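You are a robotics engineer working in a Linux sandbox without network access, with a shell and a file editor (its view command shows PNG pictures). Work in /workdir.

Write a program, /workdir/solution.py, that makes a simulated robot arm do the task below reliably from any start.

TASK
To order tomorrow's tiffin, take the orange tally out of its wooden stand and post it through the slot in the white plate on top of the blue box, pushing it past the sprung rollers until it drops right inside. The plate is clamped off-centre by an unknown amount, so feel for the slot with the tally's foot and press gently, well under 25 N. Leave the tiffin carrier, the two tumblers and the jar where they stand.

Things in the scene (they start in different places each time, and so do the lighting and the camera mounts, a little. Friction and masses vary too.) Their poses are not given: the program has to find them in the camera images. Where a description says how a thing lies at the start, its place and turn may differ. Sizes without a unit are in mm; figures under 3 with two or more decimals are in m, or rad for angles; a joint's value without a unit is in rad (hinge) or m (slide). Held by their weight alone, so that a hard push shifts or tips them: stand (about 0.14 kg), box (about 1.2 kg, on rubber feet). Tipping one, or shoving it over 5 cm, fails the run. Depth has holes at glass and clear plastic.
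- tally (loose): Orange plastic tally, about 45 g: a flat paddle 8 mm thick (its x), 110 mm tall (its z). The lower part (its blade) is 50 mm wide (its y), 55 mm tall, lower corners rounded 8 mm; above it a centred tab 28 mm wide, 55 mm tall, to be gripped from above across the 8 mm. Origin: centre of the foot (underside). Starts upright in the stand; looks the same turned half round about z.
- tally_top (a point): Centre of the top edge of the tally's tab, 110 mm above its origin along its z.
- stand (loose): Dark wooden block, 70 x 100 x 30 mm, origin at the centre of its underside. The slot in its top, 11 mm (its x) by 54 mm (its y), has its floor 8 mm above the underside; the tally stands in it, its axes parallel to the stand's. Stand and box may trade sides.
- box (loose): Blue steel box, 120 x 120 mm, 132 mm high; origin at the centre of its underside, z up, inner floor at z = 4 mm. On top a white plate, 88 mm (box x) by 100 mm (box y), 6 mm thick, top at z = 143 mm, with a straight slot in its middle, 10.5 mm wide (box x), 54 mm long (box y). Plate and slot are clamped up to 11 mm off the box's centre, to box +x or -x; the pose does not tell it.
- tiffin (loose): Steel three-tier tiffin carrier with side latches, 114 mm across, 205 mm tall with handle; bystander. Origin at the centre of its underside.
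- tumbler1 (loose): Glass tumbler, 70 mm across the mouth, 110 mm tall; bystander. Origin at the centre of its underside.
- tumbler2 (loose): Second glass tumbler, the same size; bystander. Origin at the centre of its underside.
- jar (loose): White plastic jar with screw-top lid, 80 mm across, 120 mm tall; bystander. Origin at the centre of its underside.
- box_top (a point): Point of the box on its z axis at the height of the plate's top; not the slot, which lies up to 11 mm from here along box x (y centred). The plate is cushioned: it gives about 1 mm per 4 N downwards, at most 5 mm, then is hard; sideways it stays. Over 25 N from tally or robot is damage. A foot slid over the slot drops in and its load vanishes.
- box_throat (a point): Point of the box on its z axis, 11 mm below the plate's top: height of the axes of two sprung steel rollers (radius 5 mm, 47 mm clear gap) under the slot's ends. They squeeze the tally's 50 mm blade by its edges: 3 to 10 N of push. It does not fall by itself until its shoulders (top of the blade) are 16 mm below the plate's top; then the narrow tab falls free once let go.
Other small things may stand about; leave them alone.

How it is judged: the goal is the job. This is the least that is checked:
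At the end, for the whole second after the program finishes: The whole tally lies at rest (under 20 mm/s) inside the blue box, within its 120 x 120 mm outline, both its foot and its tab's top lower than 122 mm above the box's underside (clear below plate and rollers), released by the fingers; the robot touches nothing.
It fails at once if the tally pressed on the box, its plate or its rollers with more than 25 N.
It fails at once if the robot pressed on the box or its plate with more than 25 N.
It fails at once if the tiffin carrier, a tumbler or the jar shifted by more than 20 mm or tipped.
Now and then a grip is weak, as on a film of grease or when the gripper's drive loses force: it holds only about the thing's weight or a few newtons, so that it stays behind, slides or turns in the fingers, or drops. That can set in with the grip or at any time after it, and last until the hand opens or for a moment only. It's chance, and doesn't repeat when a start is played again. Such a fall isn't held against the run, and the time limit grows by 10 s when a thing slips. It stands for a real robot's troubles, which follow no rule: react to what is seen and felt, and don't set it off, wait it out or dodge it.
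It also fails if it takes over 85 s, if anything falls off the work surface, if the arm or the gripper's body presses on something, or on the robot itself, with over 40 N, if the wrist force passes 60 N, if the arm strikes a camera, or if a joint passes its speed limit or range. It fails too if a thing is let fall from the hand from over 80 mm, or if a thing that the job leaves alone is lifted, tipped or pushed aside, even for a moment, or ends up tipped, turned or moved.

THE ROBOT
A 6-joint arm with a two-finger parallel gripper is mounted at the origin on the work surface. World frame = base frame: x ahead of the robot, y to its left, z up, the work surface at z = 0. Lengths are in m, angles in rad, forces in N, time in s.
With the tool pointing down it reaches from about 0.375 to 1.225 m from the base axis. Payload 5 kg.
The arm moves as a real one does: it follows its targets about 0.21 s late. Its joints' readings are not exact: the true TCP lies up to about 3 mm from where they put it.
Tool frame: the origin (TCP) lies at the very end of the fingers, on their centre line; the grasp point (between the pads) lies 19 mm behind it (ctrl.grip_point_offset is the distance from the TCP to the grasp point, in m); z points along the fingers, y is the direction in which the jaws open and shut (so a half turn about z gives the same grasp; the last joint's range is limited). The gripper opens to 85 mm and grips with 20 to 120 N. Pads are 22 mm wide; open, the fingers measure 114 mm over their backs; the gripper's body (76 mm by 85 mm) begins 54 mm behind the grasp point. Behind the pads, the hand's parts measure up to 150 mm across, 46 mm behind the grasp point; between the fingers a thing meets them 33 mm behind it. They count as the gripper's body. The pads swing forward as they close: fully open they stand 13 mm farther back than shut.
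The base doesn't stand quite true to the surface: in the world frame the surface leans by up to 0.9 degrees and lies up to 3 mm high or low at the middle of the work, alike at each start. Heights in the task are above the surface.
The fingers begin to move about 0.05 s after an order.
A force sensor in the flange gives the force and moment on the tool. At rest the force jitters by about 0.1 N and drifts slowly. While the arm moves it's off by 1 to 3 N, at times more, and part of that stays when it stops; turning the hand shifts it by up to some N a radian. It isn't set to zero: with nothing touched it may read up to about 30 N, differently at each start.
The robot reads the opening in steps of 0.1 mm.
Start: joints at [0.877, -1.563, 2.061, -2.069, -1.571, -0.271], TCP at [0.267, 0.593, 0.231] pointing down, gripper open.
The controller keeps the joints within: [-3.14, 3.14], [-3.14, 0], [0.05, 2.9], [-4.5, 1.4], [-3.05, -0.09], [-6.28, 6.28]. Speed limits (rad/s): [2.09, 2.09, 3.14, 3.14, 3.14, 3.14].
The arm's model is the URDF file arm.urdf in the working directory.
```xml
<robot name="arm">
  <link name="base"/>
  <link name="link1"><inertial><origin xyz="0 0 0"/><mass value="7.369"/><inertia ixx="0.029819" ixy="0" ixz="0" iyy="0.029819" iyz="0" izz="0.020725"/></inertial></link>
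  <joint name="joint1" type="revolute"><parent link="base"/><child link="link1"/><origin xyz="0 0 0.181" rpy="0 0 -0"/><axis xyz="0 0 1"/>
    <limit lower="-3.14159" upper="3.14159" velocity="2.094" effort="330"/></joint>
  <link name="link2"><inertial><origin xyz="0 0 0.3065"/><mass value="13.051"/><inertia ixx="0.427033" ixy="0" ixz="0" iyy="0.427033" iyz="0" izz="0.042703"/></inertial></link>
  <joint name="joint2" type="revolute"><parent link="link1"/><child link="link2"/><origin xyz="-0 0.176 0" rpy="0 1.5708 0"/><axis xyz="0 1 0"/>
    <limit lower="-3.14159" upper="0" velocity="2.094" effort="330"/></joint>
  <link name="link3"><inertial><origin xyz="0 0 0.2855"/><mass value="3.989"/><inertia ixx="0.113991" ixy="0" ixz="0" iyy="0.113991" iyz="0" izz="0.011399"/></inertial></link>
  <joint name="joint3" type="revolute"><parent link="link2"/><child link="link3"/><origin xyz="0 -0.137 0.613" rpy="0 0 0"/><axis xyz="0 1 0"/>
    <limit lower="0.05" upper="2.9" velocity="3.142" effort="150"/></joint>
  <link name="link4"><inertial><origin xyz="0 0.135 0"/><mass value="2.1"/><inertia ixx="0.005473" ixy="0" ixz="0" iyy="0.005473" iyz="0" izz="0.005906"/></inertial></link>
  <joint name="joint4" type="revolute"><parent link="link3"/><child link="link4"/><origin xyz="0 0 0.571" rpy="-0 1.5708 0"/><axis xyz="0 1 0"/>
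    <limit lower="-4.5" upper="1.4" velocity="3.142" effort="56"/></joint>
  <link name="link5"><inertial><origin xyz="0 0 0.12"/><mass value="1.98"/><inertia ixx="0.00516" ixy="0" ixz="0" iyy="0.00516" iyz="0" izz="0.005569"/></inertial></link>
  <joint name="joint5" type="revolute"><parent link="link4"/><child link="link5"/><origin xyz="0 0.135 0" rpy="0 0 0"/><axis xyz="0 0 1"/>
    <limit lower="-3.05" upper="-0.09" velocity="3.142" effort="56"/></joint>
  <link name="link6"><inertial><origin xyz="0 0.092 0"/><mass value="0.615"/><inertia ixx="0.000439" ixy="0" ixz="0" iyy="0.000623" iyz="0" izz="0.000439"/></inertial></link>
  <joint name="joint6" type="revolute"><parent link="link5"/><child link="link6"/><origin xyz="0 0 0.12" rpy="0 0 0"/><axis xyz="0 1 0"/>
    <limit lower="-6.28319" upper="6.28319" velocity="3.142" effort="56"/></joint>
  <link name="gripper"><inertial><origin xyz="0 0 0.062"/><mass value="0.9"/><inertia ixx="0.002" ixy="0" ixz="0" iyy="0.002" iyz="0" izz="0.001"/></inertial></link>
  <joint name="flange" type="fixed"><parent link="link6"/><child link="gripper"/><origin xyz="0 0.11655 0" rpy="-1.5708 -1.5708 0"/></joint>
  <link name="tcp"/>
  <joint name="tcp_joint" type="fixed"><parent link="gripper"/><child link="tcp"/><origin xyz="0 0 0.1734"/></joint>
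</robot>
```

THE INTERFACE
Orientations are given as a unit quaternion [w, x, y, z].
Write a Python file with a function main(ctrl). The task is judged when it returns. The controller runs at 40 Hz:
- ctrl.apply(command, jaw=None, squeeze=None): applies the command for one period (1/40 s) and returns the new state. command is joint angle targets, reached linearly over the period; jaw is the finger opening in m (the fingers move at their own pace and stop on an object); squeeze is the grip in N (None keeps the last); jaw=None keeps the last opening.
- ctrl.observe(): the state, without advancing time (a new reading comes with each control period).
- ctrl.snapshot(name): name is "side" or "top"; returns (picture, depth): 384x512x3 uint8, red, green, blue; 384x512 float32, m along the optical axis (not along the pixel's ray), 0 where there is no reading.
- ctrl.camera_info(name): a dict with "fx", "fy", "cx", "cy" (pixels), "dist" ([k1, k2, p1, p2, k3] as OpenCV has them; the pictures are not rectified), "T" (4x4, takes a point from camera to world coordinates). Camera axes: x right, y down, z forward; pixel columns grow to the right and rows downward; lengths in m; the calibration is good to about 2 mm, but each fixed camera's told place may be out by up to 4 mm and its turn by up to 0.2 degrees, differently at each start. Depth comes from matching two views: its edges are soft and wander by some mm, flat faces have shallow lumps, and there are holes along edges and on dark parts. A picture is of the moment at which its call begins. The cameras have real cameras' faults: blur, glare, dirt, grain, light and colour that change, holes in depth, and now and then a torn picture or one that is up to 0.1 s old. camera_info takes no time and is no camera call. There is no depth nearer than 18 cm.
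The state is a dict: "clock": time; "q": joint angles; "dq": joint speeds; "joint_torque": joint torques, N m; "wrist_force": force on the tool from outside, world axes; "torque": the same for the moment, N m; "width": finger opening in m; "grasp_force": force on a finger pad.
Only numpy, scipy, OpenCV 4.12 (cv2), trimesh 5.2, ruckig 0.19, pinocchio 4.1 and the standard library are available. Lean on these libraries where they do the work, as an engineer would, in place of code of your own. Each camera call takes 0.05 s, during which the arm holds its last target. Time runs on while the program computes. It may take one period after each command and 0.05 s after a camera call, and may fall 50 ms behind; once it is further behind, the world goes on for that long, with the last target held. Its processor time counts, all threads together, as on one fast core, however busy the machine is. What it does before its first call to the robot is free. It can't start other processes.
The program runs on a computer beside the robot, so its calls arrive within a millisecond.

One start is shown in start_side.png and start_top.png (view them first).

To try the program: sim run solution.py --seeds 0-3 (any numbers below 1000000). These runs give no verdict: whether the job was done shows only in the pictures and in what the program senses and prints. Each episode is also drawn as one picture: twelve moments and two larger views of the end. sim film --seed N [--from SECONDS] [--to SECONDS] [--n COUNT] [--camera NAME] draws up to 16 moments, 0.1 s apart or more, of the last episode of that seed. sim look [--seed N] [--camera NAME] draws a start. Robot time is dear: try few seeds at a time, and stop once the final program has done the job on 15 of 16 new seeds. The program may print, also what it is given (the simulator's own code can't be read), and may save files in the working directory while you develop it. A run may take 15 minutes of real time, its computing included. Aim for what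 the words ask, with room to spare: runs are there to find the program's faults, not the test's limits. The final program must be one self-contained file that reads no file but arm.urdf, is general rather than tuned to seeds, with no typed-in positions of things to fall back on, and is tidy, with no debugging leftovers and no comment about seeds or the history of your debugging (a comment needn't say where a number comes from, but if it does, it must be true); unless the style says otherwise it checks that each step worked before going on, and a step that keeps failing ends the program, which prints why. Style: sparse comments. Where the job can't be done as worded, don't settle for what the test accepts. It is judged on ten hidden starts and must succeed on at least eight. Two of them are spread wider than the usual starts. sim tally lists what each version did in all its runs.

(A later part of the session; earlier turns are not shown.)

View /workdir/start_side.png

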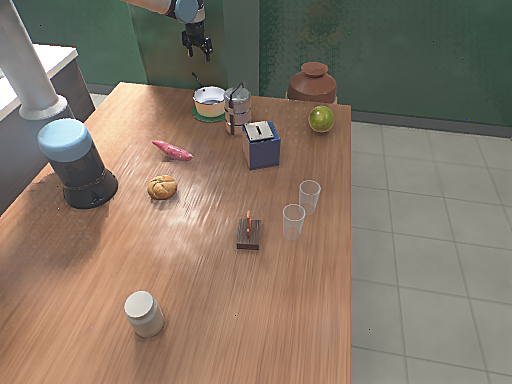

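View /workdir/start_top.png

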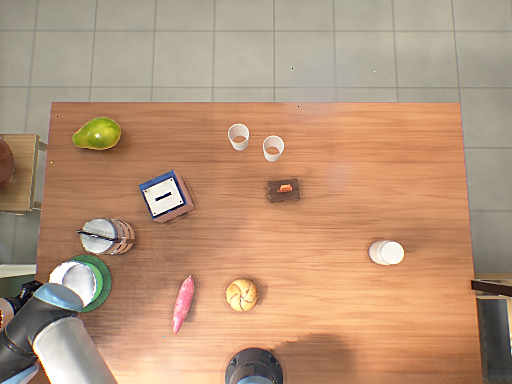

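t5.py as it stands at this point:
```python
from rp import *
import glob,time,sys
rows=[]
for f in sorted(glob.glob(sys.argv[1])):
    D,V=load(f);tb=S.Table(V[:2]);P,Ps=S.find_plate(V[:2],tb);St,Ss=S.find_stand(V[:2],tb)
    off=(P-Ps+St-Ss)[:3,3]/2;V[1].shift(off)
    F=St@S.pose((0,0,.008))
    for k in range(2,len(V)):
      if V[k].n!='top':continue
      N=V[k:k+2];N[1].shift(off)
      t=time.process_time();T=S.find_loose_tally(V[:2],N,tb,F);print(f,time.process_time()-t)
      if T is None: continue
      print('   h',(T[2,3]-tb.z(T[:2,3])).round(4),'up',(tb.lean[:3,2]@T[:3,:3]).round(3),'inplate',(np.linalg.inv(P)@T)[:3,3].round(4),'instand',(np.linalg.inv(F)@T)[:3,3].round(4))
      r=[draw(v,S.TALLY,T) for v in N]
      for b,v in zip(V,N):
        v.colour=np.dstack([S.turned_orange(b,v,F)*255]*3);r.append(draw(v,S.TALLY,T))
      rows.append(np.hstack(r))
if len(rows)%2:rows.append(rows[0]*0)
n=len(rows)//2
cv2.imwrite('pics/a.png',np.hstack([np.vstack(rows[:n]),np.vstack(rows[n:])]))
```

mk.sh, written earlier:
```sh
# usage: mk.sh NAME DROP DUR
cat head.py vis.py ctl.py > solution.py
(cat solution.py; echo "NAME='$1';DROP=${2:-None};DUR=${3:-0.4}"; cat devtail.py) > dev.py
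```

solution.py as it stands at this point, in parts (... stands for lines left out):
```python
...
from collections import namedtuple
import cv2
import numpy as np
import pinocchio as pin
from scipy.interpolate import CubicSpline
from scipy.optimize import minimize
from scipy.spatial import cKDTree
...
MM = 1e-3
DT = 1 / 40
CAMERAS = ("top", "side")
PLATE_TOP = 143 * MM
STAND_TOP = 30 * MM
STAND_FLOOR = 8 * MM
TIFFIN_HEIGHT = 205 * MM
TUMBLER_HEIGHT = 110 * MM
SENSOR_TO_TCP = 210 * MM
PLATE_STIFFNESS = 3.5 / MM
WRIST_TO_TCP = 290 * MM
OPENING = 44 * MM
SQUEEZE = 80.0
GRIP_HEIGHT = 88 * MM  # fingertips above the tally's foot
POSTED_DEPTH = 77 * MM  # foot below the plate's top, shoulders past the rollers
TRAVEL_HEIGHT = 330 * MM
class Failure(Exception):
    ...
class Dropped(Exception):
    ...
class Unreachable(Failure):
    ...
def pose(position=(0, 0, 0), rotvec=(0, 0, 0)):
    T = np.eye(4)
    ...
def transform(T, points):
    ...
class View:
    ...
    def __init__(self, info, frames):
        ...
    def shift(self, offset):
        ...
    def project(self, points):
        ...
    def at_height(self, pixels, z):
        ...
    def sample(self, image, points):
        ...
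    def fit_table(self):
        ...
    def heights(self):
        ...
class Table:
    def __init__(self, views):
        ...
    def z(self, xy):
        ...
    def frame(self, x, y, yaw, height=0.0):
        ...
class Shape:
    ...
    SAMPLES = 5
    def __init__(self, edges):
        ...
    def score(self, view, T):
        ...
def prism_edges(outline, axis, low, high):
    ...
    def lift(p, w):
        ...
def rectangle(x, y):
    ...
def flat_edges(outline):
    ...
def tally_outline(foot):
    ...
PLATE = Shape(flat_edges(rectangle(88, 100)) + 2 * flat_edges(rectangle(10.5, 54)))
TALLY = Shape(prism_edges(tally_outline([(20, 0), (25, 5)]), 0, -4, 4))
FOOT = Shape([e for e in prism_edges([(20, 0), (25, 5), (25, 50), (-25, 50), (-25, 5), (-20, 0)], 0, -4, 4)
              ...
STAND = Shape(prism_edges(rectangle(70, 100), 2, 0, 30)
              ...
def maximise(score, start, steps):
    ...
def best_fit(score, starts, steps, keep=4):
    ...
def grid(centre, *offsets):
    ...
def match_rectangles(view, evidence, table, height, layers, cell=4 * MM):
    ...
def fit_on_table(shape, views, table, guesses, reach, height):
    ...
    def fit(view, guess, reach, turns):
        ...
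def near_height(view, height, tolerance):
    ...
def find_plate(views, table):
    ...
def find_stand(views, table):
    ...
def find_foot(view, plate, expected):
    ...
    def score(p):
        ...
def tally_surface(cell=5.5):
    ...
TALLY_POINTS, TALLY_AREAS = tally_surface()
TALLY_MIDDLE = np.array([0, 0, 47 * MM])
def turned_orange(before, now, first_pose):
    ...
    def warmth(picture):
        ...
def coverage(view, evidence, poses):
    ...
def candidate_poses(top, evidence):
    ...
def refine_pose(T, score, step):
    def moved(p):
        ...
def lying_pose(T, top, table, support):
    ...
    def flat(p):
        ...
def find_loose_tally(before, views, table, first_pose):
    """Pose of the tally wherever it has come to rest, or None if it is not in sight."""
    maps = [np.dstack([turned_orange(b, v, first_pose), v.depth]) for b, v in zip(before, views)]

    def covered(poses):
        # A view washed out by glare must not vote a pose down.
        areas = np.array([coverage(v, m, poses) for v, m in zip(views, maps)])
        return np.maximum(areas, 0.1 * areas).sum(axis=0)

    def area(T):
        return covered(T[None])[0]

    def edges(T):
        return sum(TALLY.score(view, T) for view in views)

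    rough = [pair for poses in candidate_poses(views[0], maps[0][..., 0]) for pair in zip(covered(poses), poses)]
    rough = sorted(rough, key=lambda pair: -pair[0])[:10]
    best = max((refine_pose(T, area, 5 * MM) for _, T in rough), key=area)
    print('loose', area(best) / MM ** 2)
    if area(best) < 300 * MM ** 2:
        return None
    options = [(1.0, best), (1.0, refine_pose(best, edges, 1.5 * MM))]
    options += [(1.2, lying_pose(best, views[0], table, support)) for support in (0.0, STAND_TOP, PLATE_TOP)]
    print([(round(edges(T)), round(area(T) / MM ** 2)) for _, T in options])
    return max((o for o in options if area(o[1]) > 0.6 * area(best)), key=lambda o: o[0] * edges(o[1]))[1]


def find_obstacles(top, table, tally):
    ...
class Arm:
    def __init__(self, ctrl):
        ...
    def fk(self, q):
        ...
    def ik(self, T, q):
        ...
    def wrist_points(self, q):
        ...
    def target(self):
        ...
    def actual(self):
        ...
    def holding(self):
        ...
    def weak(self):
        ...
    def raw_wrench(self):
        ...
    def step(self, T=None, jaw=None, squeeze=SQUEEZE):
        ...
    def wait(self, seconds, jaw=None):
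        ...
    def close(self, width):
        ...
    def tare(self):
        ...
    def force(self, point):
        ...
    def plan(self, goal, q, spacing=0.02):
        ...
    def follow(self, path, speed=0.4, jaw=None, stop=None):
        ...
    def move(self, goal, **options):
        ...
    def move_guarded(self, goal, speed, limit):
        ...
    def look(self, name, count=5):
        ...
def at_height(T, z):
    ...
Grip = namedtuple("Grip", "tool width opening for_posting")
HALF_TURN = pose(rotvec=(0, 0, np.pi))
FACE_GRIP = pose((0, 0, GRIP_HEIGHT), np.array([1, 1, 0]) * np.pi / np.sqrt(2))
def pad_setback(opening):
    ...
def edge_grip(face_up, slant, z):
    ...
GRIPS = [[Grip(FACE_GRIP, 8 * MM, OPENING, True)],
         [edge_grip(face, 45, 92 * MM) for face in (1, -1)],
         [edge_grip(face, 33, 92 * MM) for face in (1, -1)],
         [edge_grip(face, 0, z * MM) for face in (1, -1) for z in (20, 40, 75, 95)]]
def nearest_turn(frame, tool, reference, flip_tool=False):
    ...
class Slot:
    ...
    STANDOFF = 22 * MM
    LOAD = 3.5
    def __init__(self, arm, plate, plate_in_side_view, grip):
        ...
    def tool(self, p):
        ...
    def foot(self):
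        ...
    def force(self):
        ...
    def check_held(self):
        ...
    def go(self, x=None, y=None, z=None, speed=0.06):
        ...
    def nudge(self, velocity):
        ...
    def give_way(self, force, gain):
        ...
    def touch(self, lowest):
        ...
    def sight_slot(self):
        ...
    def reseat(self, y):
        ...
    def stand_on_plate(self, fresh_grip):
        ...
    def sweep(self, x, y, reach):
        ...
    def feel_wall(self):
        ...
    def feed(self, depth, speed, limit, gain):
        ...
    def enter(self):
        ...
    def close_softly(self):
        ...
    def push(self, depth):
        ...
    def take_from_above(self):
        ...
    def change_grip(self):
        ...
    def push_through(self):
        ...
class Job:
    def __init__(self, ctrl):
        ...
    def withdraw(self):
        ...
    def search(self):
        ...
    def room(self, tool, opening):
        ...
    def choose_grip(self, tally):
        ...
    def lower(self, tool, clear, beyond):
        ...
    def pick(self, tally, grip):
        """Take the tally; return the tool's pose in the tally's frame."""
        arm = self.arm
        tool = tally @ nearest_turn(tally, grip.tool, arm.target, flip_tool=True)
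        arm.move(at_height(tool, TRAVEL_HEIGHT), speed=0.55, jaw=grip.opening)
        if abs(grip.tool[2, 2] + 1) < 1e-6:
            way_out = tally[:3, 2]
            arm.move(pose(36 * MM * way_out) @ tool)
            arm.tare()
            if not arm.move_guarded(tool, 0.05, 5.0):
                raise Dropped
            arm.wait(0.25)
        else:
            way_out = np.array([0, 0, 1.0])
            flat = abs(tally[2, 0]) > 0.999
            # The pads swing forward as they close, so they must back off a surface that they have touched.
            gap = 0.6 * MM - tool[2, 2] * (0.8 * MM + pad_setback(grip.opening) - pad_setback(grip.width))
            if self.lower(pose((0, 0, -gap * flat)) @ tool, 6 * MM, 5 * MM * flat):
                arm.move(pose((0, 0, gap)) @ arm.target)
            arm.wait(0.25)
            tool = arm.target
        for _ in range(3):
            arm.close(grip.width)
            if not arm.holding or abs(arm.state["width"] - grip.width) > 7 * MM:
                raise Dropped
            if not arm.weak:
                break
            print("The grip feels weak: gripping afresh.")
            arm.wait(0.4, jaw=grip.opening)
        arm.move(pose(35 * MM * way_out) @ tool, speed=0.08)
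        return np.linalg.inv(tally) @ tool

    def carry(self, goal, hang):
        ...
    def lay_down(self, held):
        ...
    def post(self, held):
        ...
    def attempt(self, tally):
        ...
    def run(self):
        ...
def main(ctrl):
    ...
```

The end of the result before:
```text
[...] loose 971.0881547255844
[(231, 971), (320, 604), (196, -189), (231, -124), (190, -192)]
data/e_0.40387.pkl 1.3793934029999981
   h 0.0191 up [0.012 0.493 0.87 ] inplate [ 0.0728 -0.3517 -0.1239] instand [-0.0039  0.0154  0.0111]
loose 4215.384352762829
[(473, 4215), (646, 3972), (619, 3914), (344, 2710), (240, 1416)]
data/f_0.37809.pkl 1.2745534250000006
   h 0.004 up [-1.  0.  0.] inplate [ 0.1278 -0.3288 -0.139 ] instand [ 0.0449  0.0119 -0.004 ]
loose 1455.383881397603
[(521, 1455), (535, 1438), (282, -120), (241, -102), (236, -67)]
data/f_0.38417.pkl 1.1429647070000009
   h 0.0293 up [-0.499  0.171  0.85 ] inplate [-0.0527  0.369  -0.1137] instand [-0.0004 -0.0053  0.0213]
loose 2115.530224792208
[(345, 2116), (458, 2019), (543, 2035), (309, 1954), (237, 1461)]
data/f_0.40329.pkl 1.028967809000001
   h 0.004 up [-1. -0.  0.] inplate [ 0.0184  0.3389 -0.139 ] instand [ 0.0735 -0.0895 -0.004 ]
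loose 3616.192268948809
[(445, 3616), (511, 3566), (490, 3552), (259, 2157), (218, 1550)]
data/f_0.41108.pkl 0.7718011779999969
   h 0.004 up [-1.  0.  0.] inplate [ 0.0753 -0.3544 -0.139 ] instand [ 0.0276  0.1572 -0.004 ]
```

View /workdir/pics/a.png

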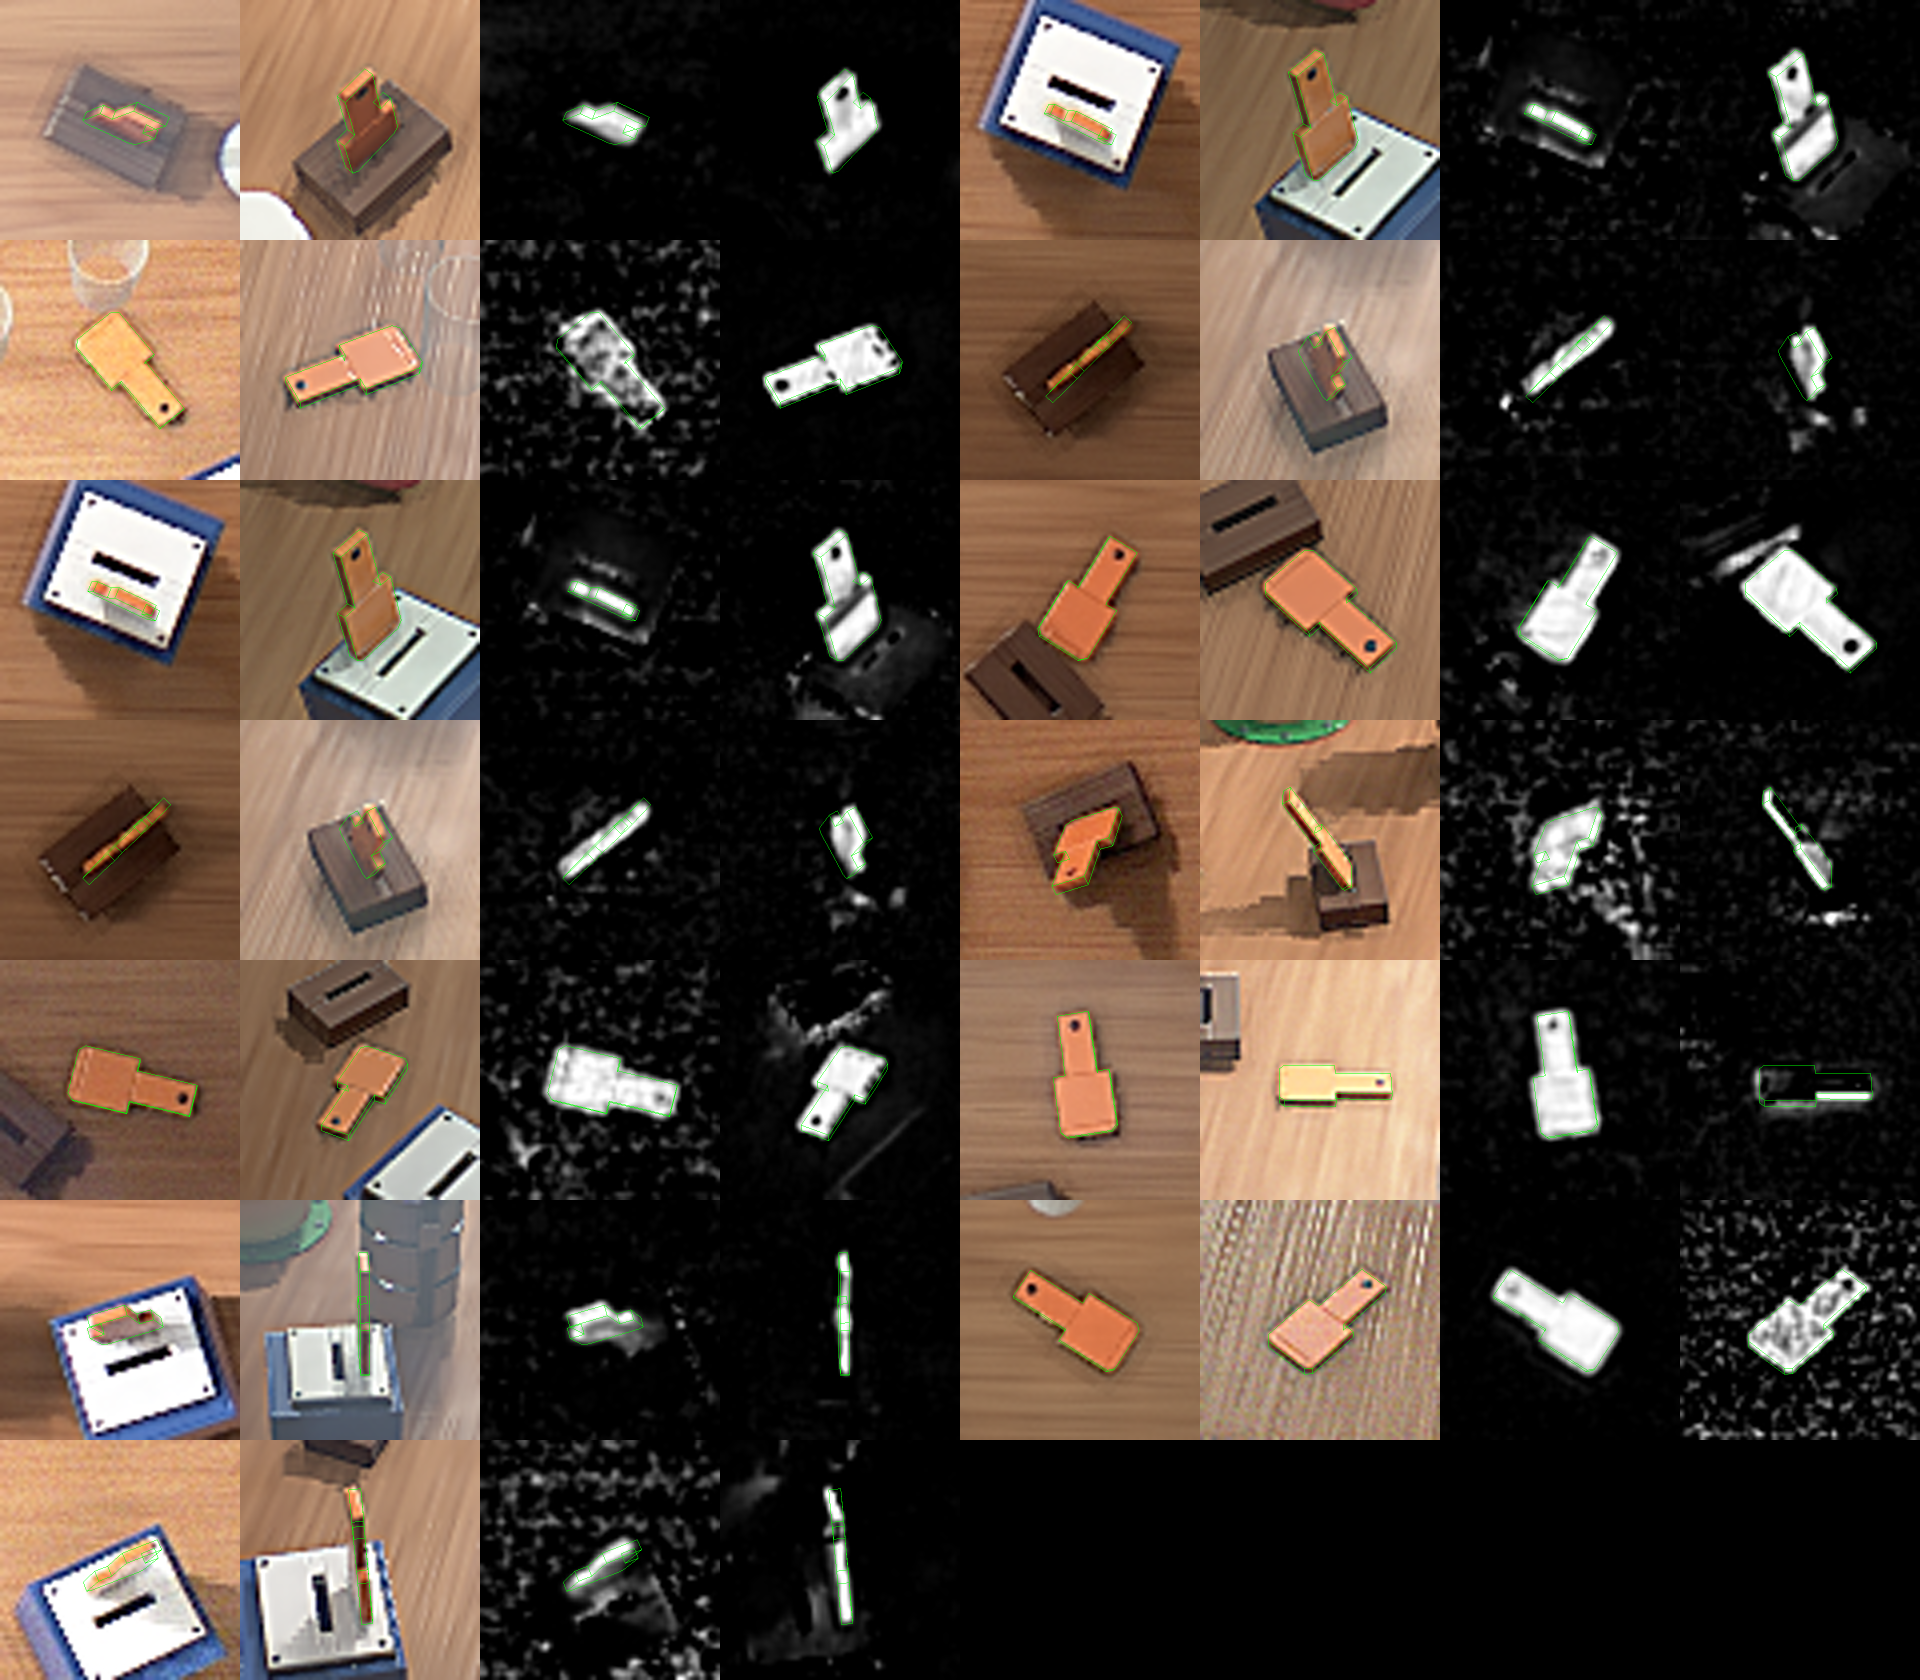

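```bash
cd /workdir; python3 - <<'E'
s=open('vis.py').read()
s=s.replace("""    options = [(1.0, best), (1.0, refine_pose(best, edges, 1.5 * MM))]
    options += [(1.2, lying_pose(best, views[0], table, support)) for support in (0.0, STAND_TOP, PLATE_TOP)]
""","""    resting = [lying_pose(best, views[0], table, support) for support in (0.0, STAND_TOP, PLATE_TOP)]
    stand = np.r_[first_pose[:2, 3], np.arctan2(first_pose[1, 0], first_pose[0, 0])]
    resting.append(fit_on_table(STAND, views, table, [stand], 6 * MM, 0.0)[0] @ pose((0, 0, STAND_FLOOR)))
    # The usual resting poses are favoured over a free fit.
    options = [(1.0, best), (1.0, refine_pose(best, edges, 1.5 * MM))] + [(1.35, T) for T in resting]
""")
open('vis.py','w').write(s)
s=open('ctl.py').read()
s=s.replace("flat = abs(tally[2, 0]) > 0.999","flat = abs(tally[2, 0]) > 0.985")
open('ctl.py','w').write(s)
E
sh mk.sh n; export OMP_NUM_THREADS=1; python3 t5.py 'data/[def]_*' | grep -v loose; sed -n '/^class Arm/,$p' solution.py
```

```text
[(179, 1186), (203, 1130), (143, -163), (146, -130), (113, -205), (231, 1101)]
data/d_0.37975.pkl 0.9022447580000001
   h 0.008 up [-0.  0.  1.] inplate [-0.2748  0.5539 -0.135 ] instand [ 0.     -0.0015  0.    ]
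[(312, 2386), (457, 2035), (373, 1814), (231, 566), (168, 338), (194, -104)]
data/d_0.38087.pkl 0.9253766909999999
   h 0.004 up [-1.  0.  0.] inplate [ 0.2329  0.038  -0.139 ] instand [ 0.2869 -0.1566 -0.004 ]
[(304, 1199), (318, 1168), (418, -25), (399, -24), (535, -155), (205, -105)]
data/d_0.39253.pkl 1.2821983809999997
   h 0.1449 up [-0.004  0.001  1.   ] inplate [0.0224 0.0017 0.0019] instand [-0.1549 -0.1825  0.1369]
[(217, 1002), (311, 669), (240, -137), (239, -129), (125, -196), (278, 359)]
data/d_0.40387.pkl 1.4898765790000006
   h 0.0234 up [0.014 0.506 0.862] inplate [ 0.0741 -0.3521 -0.1196] instand [-0.0033  0.0143  0.0154]
[(407, 3581), (459, 3470), (401, 3370), (304, 2610), (226, 1440), (148, -125)]
data/d_0.40607.pkl 1.4251253300000002
   h 0.004 up [-1.  0.  0.] inplate [ 0.2056 -0.173  -0.139 ] instand [ 0.0763 -0.013  -0.004 ]
[(334, 794), (361, 720), (430, 26), (412, -9), (436, -169), (118, -149)]
data/d_0.40835.pkl 0.8686377909999994
   h 0.144 up [0.    0.018 1.   ] inplate [ 0.0237 -0.0024  0.001 ] instand [-0.3162  0.3907  0.136 ]
[(396, 539), (474, 456), (368, -58), (475, -51), (456, -192), (191, -106)]
data/e_0.38087.pkl 1.028863544
   h 0.1457 up [-0.021 -0.041  0.999] inplate [ 0.0315 -0.0035  0.0027] instand [ 0.135  -0.2952  0.1377]
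[(300, 1209), (313, 1186), (417, -27), (406, -23), (538, -160), (203, -102)]
data/e_0.39253.pkl 1.3434822680000025
   h 0.1454 up [ 0.001 -0.001  1.   ] inplate [0.0217 0.0019 0.0024] instand [-0.1542 -0.1827  0.1374]
[(231, 971), (320, 604), (196, -189), (231, -124), (190, -192), (277, 336)]
data/e_0.40387.pkl 1.269337152000002
   h 0.0191 up [0.012 0.493 0.87 ] inplate [ 0.0728 -0.3517 -0.1239] instand [-0.0039  0.0154  0.0111]
[(473, 4215), (646, 3972), (619, 3914), (344, 2710), (240, 1416), (119, -143)]
data/f_0.37809.pkl 1.4261071289999983
   h 0.004 up [-1.  0.  0.] inplate [ 0.1278 -0.3288 -0.139 ] instand [ 0.0449  0.0119 -0.004 ]
[(521, 1455), (535, 1438), (282, -120), (241, -102), (236, -67), (176, 198)]
data/f_0.38417.pkl 1.3709163880000013
   h 0.0293 up [-0.499  0.171  0.85 ] inplate [-0.0527  0.369  -0.1137] instand [-0.0004 -0.0053  0.0213]
[(345, 2116), (458, 2019), (543, 2035), (309, 1954), (237, 1461), (289, -76)]
data/f_0.40329.pkl 1.552311606
   h 0.004 up [-1. -0.  0.] inplate [ 0.0184  0.3389 -0.139 ] instand [ 0.0735 -0.0895 -0.004 ]
[(445, 3616), (511, 3566), (490, 3552), (259, 2157), (218, 1550), (225, -75)]
data/f_0.41108.pkl 1.3422998039999996
   h 0.004 up [-1.  0.  0.] inplate [ 0.0753 -0.3544 -0.139 ] instand [ 0.0276  0.1572 -0.004 ]
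class Arm:
    def __init__(self, ctrl):
        self.ctrl = ctrl
        self.model = pin.buildModelFromUrdf("arm.urdf")
        self.data = self.model.createData()
        self.tcp = self.model.getFrameId("tcp")
        self.low = np.array([-3.14, -3.14, 0.05, -4.5, -3.05, -6.28]) + 0.05
        self.high = np.array([3.14, 0.0, 2.9, 1.4, -0.09, 6.28]) - 0.05
        self.state = ctrl.observe()
        self.q = np.array(self.state["q"])
        self.readings = [self.raw_wrench()] * 10
        self.zero = self.raw_wrench()

    def fk(self, q):
        pin.framesForwardKinematics(self.model, self.data, q)
        return self.data.oMf[self.tcp].homogeneous.copy()

    def ik(self, T, q):
        for _ in range(15):
            error = pin.log6(pin.SE3(np.linalg.inv(self.fk(q)) @ T)).vector
            if np.linalg.norm(error) < 1e-6:
                if np.all((self.low < q) & (q < self.high)):
                    return q
                break
            q = q + np.linalg.solve(pin.computeFrameJacobian(self.model, self.data, q, self.tcp), error)
        raise Unreachable(f"the arm cannot reach {T[:3, 3].round(3)}")

    def wrist_points(self, q):
        """Points along the wrist's links."""
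        self.fk(q)
        corners = [self.data.oMi[joint].translation.copy() for joint in (4, 5, 6)]
        return np.vstack([np.linspace(a, b, 4) for a, b in zip(corners, corners[1:])])

    @property
    def target(self):
        return self.fk(self.q)

    @property
    def actual(self):
        return self.fk(np.array(self.state["q"]))

    @property
    def holding(self):
        return self.state["width"] > 4 * MM

    @property
    def weak(self):
        return self.state["grasp_force"] < 0.2 * SQUEEZE

    def raw_wrench(self):
        return np.r_[self.state["wrist_force"], self.state["torque"]]

    def step(self, T=None, jaw=None, squeeze=SQUEEZE):
        if T is not None:
            self.q = self.ik(T, self.q)
        self.state = self.ctrl.apply(self.q, jaw=jaw, squeeze=squeeze)
        self.readings = self.readings[1:] + [self.raw_wrench()]

    def wait(self, seconds, jaw=None):
        for _ in range(round(seconds / DT)):
            self.step(jaw=jaw)

    def close(self, width):
        """Shut the fingers gently on a thing of that width, then build up the squeeze."""
        for jaw in np.arange(self.state["width"], width - 6 * MM, -70 * MM * DT):
            self.step(jaw=jaw, squeeze=20.0)
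        for squeeze in np.linspace(20.0, SQUEEZE, 8):
            self.step(jaw=0.0, squeeze=squeeze)
        self.wait(0.15)

    def tare(self):
        self.wait(0.6)
        self.zero = np.mean(self.readings, axis=0)

    def force(self, point):
        """Force from a contact at the point; across the lever, the moment gives it with less noise."""
        wrench = np.mean(self.readings[-3:], axis=0) - self.zero
        lever = point - transform(self.actual, np.array([0, 0, -SENSOR_TO_TCP]))
        return (lever * (lever @ wrench[:3]) + np.cross(wrench[3:], lever)) / (lever @ lever)

    def plan(self, goal, q, spacing=0.02):
        """Joint path that swings the tool about the base axis to the goal."""
        start = self.fk(q)
        turn = pin.log3(goal[:3, :3] @ start[:3, :3].T)
        a, b = ([np.hypot(x, y), np.arctan2(y, x), z] for x, y, z in (start[:3, 3], goal[:3, 3]))
        extent = np.linalg.norm(goal[:3, 3] - start[:3, 3]) + 0.25 * np.linalg.norm(turn)
        path = [q]
        for s in np.linspace(0, 1, int(extent / spacing) + 3)[1:]:
            r, azimuth, z = np.array(a) * (1 - s) + np.array(b) * s
            T = pose(rotvec=turn * s) @ start
            T[:3, 3] = r * np.cos(azimuth), r * np.sin(azimuth), z
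            path.append(self.ik(T, path[-1]))
        return np.array(path)

    def follow(self, path, speed=0.4, jaw=None, stop=None):
        """Run along a joint path; False if the stop test ended it."""
        length = np.linalg.norm(self.fk(path[-1])[:3, 3] - self.fk(path[0])[:3, 3])
        swing = np.abs(np.diff(path, axis=0)).max(axis=0) * (len(path) - 1)
        duration = max(0.3, 1.5 * length / speed, np.sqrt(4 * length), np.sqrt(swing.max()),
                       (1.5 * swing / (0.55 * self.model.velocityLimit)).max())
        spline = CubicSpline(np.linspace(0, 1, len(path)), path)
        for s in np.linspace(0, 1, int(duration / DT) + 2)[1:]:
            self.q = spline(s * s * (3 - 2 * s))
            self.step(jaw=jaw)
            if stop and stop():
                self.q = np.array(self.state["q"])
                return False
        return True

    def move(self, goal, **options):
        return self.follow(self.plan(goal, self.q), **options)

    def move_guarded(self, goal, speed, limit):
        """Move, but halt on a force over the limit; True if the goal was reached."""
        return self.move(goal, speed=speed,
                         stop=lambda: np.linalg.norm(self.force(self.actual[:3, 3])) > limit)

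    def look(self, name, count=5):
        return View(self.ctrl.camera_info(name), [self.ctrl.snapshot(name) for _ in range(count)])


def at_height(T, z):
    return pose((0, 0, z - T[2, 3])) @ T


# tool: the tool's pose in the tally's frame; width: what the shut fingers should read.
Grip = namedtuple("Grip", "tool width opening for_posting")
HALF_TURN = pose(rotvec=(0, 0, np.pi))
FACE_GRIP = pose((0, 0, GRIP_HEIGHT), np.array([1, 1, 0]) * np.pi / np.sqrt(2))


def pad_setback(opening):
    return 13 * MM * (opening / (85 * MM)) ** 2.6


def edge_grip(face_up, slant, z):
    """Across the edges at height z of a lying tally, the tool leaning towards the tab by slant degrees."""
    width = 28 * MM if z > 55 * MM else 50 * MM
    slant = np.radians(slant)
    tip = (11 * MM * np.sin(slant) - 3 * MM - pad_setback(width), 0, z - 8 * MM * np.sin(slant))
    tool = pose(tip, (0, -np.pi / 2 - slant, 0))
    return Grip(tool if face_up > 0 else HALF_TURN @ tool, width, width + 18 * MM, slant > 0)


GRIPS = [[Grip(FACE_GRIP, 8 * MM, OPENING, True)],
         [edge_grip(face, 45, 92 * MM) for face in (1, -1)],
         [edge_grip(face, 33, 92 * MM) for face in (1, -1)],
         [edge_grip(face, 0, z * MM) for face in (1, -1) for z in (20, 40, 75, 95)]]


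def nearest_turn(frame, tool, reference, flip_tool=False):
    """The tool pose, or its half-turned twin, whichever lies nearer the reference once placed in the frame."""
    twin = tool @ HALF_TURN if flip_tool else HALF_TURN @ tool
    return max((tool, twin), key=lambda t: (frame @ t)[:3, 1] @ reference[:3, 1])


class Slot:
    """Work on the plate. Places are those of the tally's foot in the plate's frame."""
    STANDOFF = 22 * MM
    LOAD = 3.5

    def __init__(self, arm, plate, plate_in_side_view, grip):
        self.arm, self.plate, self.seen_plate, self.grip = arm, plate, plate_in_side_view, grip
        eye = np.array(arm.ctrl.camera_info("side")["T"])[:3, 3]
        self.side = np.sign((plate[:3, 3] - eye) @ plate[:3, 0])
        self.p = np.array([self.side * self.STANDOFF, 0, 30 * MM])
        self.level = 0.0

    def tool(self, p):
        return self.plate @ pose(p) @ self.grip

    def foot(self):
        return (np.linalg.inv(self.plate) @ self.arm.actual @ np.linalg.inv(self.grip))[:3, 3]

    def force(self):
        contact = transform(self.plate, np.r_[self.p[:2], 0])
        return self.arm.force(contact) @ self.plate[:3, :3]

    def check_held(self):
        if not self.arm.holding:
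            raise Dropped

    def go(self, x=None, y=None, z=None, speed=0.06):
        self.p = np.array([old if new is None else new for old, new in zip(self.p, (x, y, z))])
        self.arm.move(self.tool(self.p), speed=speed)

    def nudge(self, velocity):
        self.p = self.p + np.asarray(velocity) * DT
        self.arm.step(self.tool(self.p))

    def give_way(self, force, gain):
        """Sideways velocity that eases a sideways force."""
        excess = force[:2] - np.clip(force[:2], -0.4, 0.4)
        return np.clip(gain * excess, -4 * MM, 4 * MM)

    def touch(self, lowest):
        """Lower the foot until it bears on the plate and note the level; False if it never does."""
        self.arm.tare()
        while self.p[2] > lowest:
            self.check_held()
            self.nudge((0, 0, -11 * MM))
            load = self.force()[2]
            if load > 2.0:
                self.p[2] = self.foot()[2] + (load - self.LOAD) / PLATE_STIFFNESS
                self.nudge((0, 0, 0))
                self.arm.wait(0.55)
                load = self.force()[2]
                if load > 1.5:
                    self.level = self.p[2] + load / PLATE_STIFFNESS
                    return True
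        self.arm.wait(0.3)
        return False

    def sight_slot(self):
        """Place of the slot's centre, from where the side camera sees the foot stand."""
        seen = find_foot(self.arm.look("side"), self.seen_plate, self.p)
        self.check_held()
        return self.p[:2] - seen

    def reseat(self, y):
        """Stand the tally on the plate between barely open fingers and take a fresh grip at y."""
        arm = self.arm
        arm.wait(0.4, jaw=arm.state["width"] + 8 * MM)
        self.go(y=y, z=0.0)
        arm.wait(0.3)
        arm.wait(0.5, jaw=0.0)
        self.check_held()
        self.go(z=5 * MM)

    def stand_on_plate(self, fresh_grip):
        """Rest the foot beside the slot in a sound grip; return the slot's place."""
        for tries in range(4):
            firm = self.touch(lowest=-11 * MM)
            slot = self.sight_slot()
            print(f"touch {firm} level {self.level / MM:.1f} slot {(slot / MM).round(1)} t {self.arm.state['clock']:.1f}")
            askew = tries == 0 and abs(slot[1]) > 10 * MM
            slipped = not firm or self.arm.weak or abs(self.level) > 9 * MM
            if not (askew or slipped or fresh_grip):
                return slot
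            print("The tally may have slipped in the fingers: gripping it afresh.")
            self.reseat(self.p[1] - askew * np.clip(slot[1], -12 * MM, 12 * MM))
            self.go(y=0.0)
            fresh_grip = False
        raise Failure("the tally will not stay firm in the fingers")

    def sweep(self, x, y, reach):
        """Slide the loaded foot across the slot; True once it has dropped in and is centred."""
        self.go(z=self.level + 2 * MM)
        self.go(x + self.side * reach, y)
        if not self.touch(lowest=self.level - 4 * MM):
            return self.feel_wall()
        loads = [self.force()[2]] * 20
        while self.side * (self.p[0] - x) > -reach:
            self.check_held()
            if self.arm.weak:
                return False
            self.nudge((-self.side * 4.5 * MM, 0, 0))
            force = self.force()
            loads = loads[1:] + [force[2]]
            if force[2] < 0.5 * np.median(loads) or self.side * force[0] > 4.5:
                self.p[0] = self.foot()[0] - self.side * 0.6 * MM
                return self.feel_wall()
        return False

    def feel_wall(self):
        """Dip the foot, find the slot's far wall with it and back off to the middle."""
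        if not self.feed(depth=7 * MM, speed=5 * MM, limit=7.0, gain=2.5 * MM):
            return False
        self.arm.wait(0.3)
        start = self.p[0]
        while abs(self.p[0] - start) < 7 * MM:
            self.check_held()
            self.nudge((-self.side * 3 * MM, 0, 0))
            force = self.force()
            if self.side * force[0] > 1.2:
                self.p[0] = self.foot()[0] + self.side * 1.4 * MM
                print(f"in slot at {(self.p / MM).round(1)} {force.round(1)} t {self.arm.state['clock']:.1f}")
                self.nudge((0, 0, 0))
                self.arm.wait(0.3)
                return self.force()[2] < 3.0
        return False

    def feed(self, depth, speed, limit, gain):
        """Go down, giving way sideways and slowing as the load nears the limit; False if stuck."""
        bottom = self.level - depth
        heights = [np.inf] * round(2.5 / DT)
        while self.p[2] > bottom:
            self.check_held()
            force = self.force()
            pace = min(1, 1.2 * (1 - force[2] / limit)) * np.clip(1.5 - np.hypot(*force[:2]) / 2.0, 0, 1)
            self.nudge((*self.give_way(force, gain), -speed * max(pace, -0.3)))
            heights = heights[1:] + [self.p[2]]
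            if heights[0] - heights[-1] < 0.7 * MM:
                return False
        return True

    def enter(self):
        """Get the foot into the slot, leaning less on the camera and sweeping wider if a try fails."""
        for tries, shift in enumerate((0, 0, 6 * MM, -6 * MM)):
            x, y = self.stand_on_plate(fresh_grip=tries == 1)
            if tries == 1:
                x, y = np.clip((x, y), -3 * MM, 3 * MM)
            if self.sweep(x, y + shift, 11 * MM if tries else 8 * MM):
                return
            print("The foot did not find the slot.")
            self.go(z=self.level + 3 * MM)
            self.go(self.side * self.STANDOFF, 0.0)
        raise Failure("the slot could not be found by feel")

    def close_softly(self):
        """Shut the fingers where the tab should be; True if it is there."""
        self.arm.tare()
        for jaw in np.linspace(self.arm.state["width"], -10 * MM, 20).clip(0):
            self.arm.step(jaw=jaw)
            self.nudge((*self.give_way(self.force(), 1.5 * MM), 0))
        return self.arm.holding

    def push(self, depth):
        return self.feed(depth, speed=16 * MM, limit=15.0, gain=0.9 * MM)

    def take_from_above(self):
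        """Grip the tab of a tally that stands in the slot."""
        arm = self.arm
        self.grip, self.level = nearest_turn(self.plate, FACE_GRIP, arm.target), 0.0
        arm.move(self.tool(self.p + [0, 0, 70 * MM]), jaw=OPENING)
        arm.move(self.tool(self.p + [0, 0, 32 * MM]))
        arm.tare()
        if not (arm.move_guarded(self.tool(self.p), 0.03, 4.0) and self.close_softly()):
            raise Dropped

    def change_grip(self):
        """Leave the tally between the rollers and swap a slanting grip for one from above."""
        if not self.push(45 * MM):
            print("The tally went less deep than planned.")
        self.arm.wait(0.3)
        self.arm.wait(0.4, jaw=self.arm.state["width"] + 20 * MM)
        self.arm.move(self.tool(self.p + [0, 0, 70 * MM]), speed=0.15)
        self.p = np.array([self.p[0] / 2, 0, self.p[2] - self.level])
        self.take_from_above()

    def push_through(self):
        """Push the shoulders past the rollers, let go, and feel whether the tally has fallen."""
        for _ in range(7):
            arrived = self.push(min(POSTED_DEPTH, self.level + GRIP_HEIGHT - 6 * MM))
            self.arm.wait(0.3)
            print(f"pushed {arrived} to {(self.p / MM).round(1)} {self.force().round(1)} t {self.arm.state['clock']:.1f}")
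            self.arm.wait(0.3, jaw=24 * MM)
            if not self.close_softly():
                return
            print("The tally is still between the rollers.")
            if arrived:
                self.arm.wait(0.3, jaw=24 * MM)
                self.go(z=self.p[2] + 20 * MM)
                if not self.close_softly():
                    raise Dropped
        raise Failure("the tally does not pass the rollers")


class Job:
    def __init__(self, ctrl):
        self.arm = arm = Arm(ctrl)
        arm.move(at_height(arm.target, TRAVEL_HEIGHT))
        arm.wait(0.4)
        self.park = arm.q
        self.first_views = views = [arm.look(name, 7) for name in CAMERAS]
        self.table = Table(views)
        self.plate, self.seen_plate = find_plate(views, self.table)
        stand, seen_stand = find_stand(views, self.table)
        offsets = np.array([self.plate - self.seen_plate, stand - seen_stand])[:, :3, 3]
        self.side_offset = offsets.mean(axis=0) if np.ptp(offsets, axis=0).max() < 7 * MM else offsets[0]
        views[1].shift(self.side_offset)
        self.first_pose = stand @ pose((0, 0, STAND_FLOOR))
        self.obstacles = find_obstacles(views[0], self.table, self.first_pose)

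    def withdraw(self):
        arm = self.arm
        arm.wait(0.3, jaw=max(arm.state["width"], 24 * MM))
        arm.move(at_height(arm.target, max(TRAVEL_HEIGHT, arm.target[2, 3])))

    def search(self):
        """Clear the view and find the tally again."""
        arm = self.arm
        self.withdraw()
        arm.follow(np.linspace(arm.q, self.park, 10), speed=0.6)
        arm.wait(0.4)
        for _ in range(3):
            views = [arm.look(name, 7) for name in CAMERAS]
            views[1].shift(self.side_offset)
            tally = find_loose_tally(self.first_views, views, self.table, self.first_pose)
            if tally is not None:
                self.obstacles = find_obstacles(views[0], self.table, tally)
                print('found', tally[:3].round(3).tolist(), arm.state['clock'])
                return tally
        raise Failure("the tally is nowhere to be seen outside the box")

    def room(self, tool, opening):
        """Gap between the robot and the obstacles with the tool at a pose; -inf if it cannot get there."""
        arm = self.arm
        wrist = transform(tool, np.array([0, 0, -WRIST_TO_TCP]))
        if tool[2, 2] > -0.45 or np.hypot(*wrist[:2]) < 0.375:
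            return -np.inf
        try:
            q = arm.plan(at_height(tool, TRAVEL_HEIGHT), arm.q, spacing=0.1)[-1]
            q = arm.plan(tool, q, spacing=0.1)[-1]
        except Unreachable:
            return -np.inf
        links = arm.wrist_points(q)
        points = self.obstacles[self.obstacles[:, 2] > tool[2, 3] + 3 * MM]
        x, y, z = transform(np.linalg.inv(tool), points).T / MM
        x, y, radius = np.abs(x), np.abs(y), np.hypot(x, y)
        parts = [(x - 12, y - opening / MM / 2 - 15, np.abs(z + 22) - 22),
                 (x - 20, y - 66 - opening / MM / 10, np.abs(z + 85) - 40),
                 (radius - 44, np.abs(z + 125) - 52), (radius - 52, np.abs(z + 260) - 87)]
        gaps = [np.linalg.norm(np.maximum(part, 0), axis=0).min(initial=np.inf) * MM for part in parts]
        gaps.append(cKDTree(links).query(points)[0].min(initial=np.inf) - 75 * MM)
        gaps.append((links[:, 2] - self.table.z(links[:, :2])).min() - 75 * MM)
        return min(gaps)

    def choose_grip(self, tally):
        """The first kind of grip with room to spare, or else the roomiest."""
        best = (2 * MM, None)
        for kind in GRIPS:
            for grip in kind:
                tool = tally @ nearest_turn(tally, grip.tool, self.arm.target, flip_tool=True)
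                if tool[2, 2] < -0.62 and abs(tool[2, 1]) < 0.55:
                    best = max(best, (self.room(tool, grip.opening), grip), key=lambda b: b[0])
            if best[0] > 10 * MM:
                break
        if best[1] is None:
            raise Failure("there is no room to grip the tally where it lies")
        print('grip', best[0], best[1].tool[:3].round(2).tolist())
        return best[1]

    def lower(self, tool, clear, beyond):
        """Come down on a pose, slowly over the last stretch, until something is felt; True if it was."""
        arm = self.arm
        arm.move(pose((0, 0, clear + 15 * MM)) @ tool)
        arm.tare()
        if not arm.move_guarded(pose((0, 0, clear)) @ tool, 0.03, 4.0):
            return True
        for z in np.arange(clear, -beyond, -3.5 * MM * DT):
            arm.step(pose((0, 0, z)) @ tool)
            if arm.force(tool[:3, 3])[2] > 2.0:
                print('felt at', (arm.actual[2, 3] - tool[2, 3]) / MM)
                arm.step(at_height(tool, arm.actual[2, 3]))
                return True
        return False

    def pick(self, tally, grip):
        """Take the tally; return the tool's pose in the tally's frame."""
        arm = self.arm
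        tool = tally @ nearest_turn(tally, grip.tool, arm.target, flip_tool=True)
        arm.move(at_height(tool, TRAVEL_HEIGHT), speed=0.55, jaw=grip.opening)
        if abs(grip.tool[2, 2] + 1) < 1e-6:
            way_out = tally[:3, 2]
            arm.move(pose(36 * MM * way_out) @ tool)
            arm.tare()
            if not arm.move_guarded(tool, 0.05, 5.0):
                raise Dropped
            arm.wait(0.25)
        else:
            way_out = np.array([0, 0, 1.0])
            flat = abs(tally[2, 0]) > 0.985
            # The pads swing forward as they close, so they must back off a surface that they have touched.
            gap = 0.6 * MM - tool[2, 2] * (0.8 * MM + pad_setback(grip.opening) - pad_setback(grip.width))
            if self.lower(pose((0, 0, -gap * flat)) @ tool, 6 * MM, 5 * MM * flat):
                arm.move(pose((0, 0, gap)) @ arm.target)
            arm.wait(0.25)
            tool = arm.target
        for _ in range(3):
            arm.close(grip.width)
            if not arm.holding or abs(arm.state["width"] - grip.width) > 7 * MM:
                raise Dropped
            if not arm.weak:
                break
            print("The grip feels weak: gripping afresh.")
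            arm.wait(0.4, jaw=grip.opening)
        arm.move(pose(35 * MM * way_out) @ tool, speed=0.08)
        return np.linalg.inv(tally) @ tool

    def carry(self, goal, hang):
        """Rise over what lies on the way, with the tally hanging that far below the tool, and cross."""
        arm = self.arm
        way = [arm.fk(q)[:2, 3] for q in arm.plan(at_height(goal, TRAVEL_HEIGHT), arm.q)]
        near = cKDTree(way).query(self.obstacles[:, :2])[0] < 75 * MM
        highest = self.obstacles[near, 2].max(initial=0.0)
        if highest > PLATE_TOP + 20 * MM:
            highest = max(highest, TIFFIN_HEIGHT)
        z = max(goal[2, 3], arm.target[2, 3], highest + hang + 28 * MM)
        for waypoint in (at_height(arm.target, z), at_height(goal, z)):
            arm.move(waypoint)
            if not arm.holding:
                raise Dropped

    def lay_down(self, held):
        """Put the tally flat on a free part of the table, turned so that it can be gripped for posting."""
        r, azimuth = grid(0.0, np.arange(0.5, 0.72, 0.03), np.arange(-0.7, 0.71, 0.05)).T
        spots = np.c_[r * np.cos(azimuth), r * np.sin(azimuth)]
        free = cKDTree(self.obstacles[:, :2]).query(spots)[0].clip(max=0.16)
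        spot = spots[np.argmax(free - 0.05 * np.linalg.norm(spots - self.plate[:2, 3], axis=1))]
        face_up = np.sign(-held[0, 2])
        slant = edge_grip(face_up, 45, 92 * MM)
        lying = [self.table.frame(*spot, yaw, 4 * MM) @ pose(rotvec=(0, -face_up * np.pi / 2, 0)) @ pose(-TALLY_MIDDLE)
                 for yaw in np.radians(np.arange(0, 360, 30))]
        tally = max(lying, key=lambda T: min(self.room(T @ slant.tool, slant.opening), self.room(T @ held, 0.07), 0.04)
                    + 0.005 * (T @ held)[:3, 1] @ self.arm.target[:3, 1])
        self.carry(tally @ held, GRIP_HEIGHT)
        self.lower(tally @ held, 6 * MM, 8 * MM)
        self.arm.wait(0.4, jaw=self.arm.state["width"] + 18 * MM)
        self.withdraw()
        return tally

    def post(self, held):
        arm = self.arm
        upright = abs(held[2, 2] + 1) < 1e-6
        if upright:
            held = nearest_turn(self.plate, held, arm.target)
        else:
            held = max((held, HALF_TURN @ held), key=lambda g: self.room(self.plate @ pose((0, 0, -45 * MM)) @ g, 0.05))
        slot = Slot(arm, self.plate, self.seen_plate, held)
        hover = slot.tool(slot.p)
        self.carry(hover if upright else at_height(hover, TRAVEL_HEIGHT), GRIP_HEIGHT)
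        if arm.target[2, 3] > hover[2, 3] + MM:
            arm.move(hover)
        slot.enter()
        if not upright:
            slot.change_grip()
        slot.push_through()

    def attempt(self, tally):
        """One try at getting the tally from where it is into the box."""
        x, y, z = (np.linalg.inv(self.plate) @ tally)[:3, 3]
        if tally[2, 2] > 0.95 and abs(x) < 8 * MM and abs(y) < 10 * MM and z < -8 * MM:
            slot = Slot(self.arm, self.plate, self.seen_plate, FACE_GRIP)
            slot.p = np.array([0, 0, z])
            self.arm.move(at_height(self.plate @ nearest_turn(self.plate, FACE_GRIP, self.arm.target), TRAVEL_HEIGHT))
            slot.take_from_above()
            slot.push_through()
            return
        grip = GRIPS[0][0] if tally is self.first_pose else self.choose_grip(tally)
        if not grip.for_posting:
            print("No room for a posting grip: moving the tally to a free place.")
            tally = self.lay_down(self.pick(tally, grip))
            grip = self.choose_grip(tally)
            if not grip.for_posting:
                raise Failure("there is no room on the table for a posting grip")
        self.post(self.pick(tally, grip))

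    def run(self):
        tally = self.first_pose
        for _ in range(5):
            try:
                self.attempt(tally)
            except Dropped:
                print("The tally is not in the fingers: looking for it.", self.arm.state['clock'])
                tally = self.search()
            else:
                self.withdraw()
                self.arm.wait(0.6)
                print("The tally is in the box.")
                return
        raise Failure("the tally keeps getting away")


def main(ctrl):
    try:
        Job(ctrl).run()
    except Failure as reason:
        print(f"Stopped: {reason}.")
```

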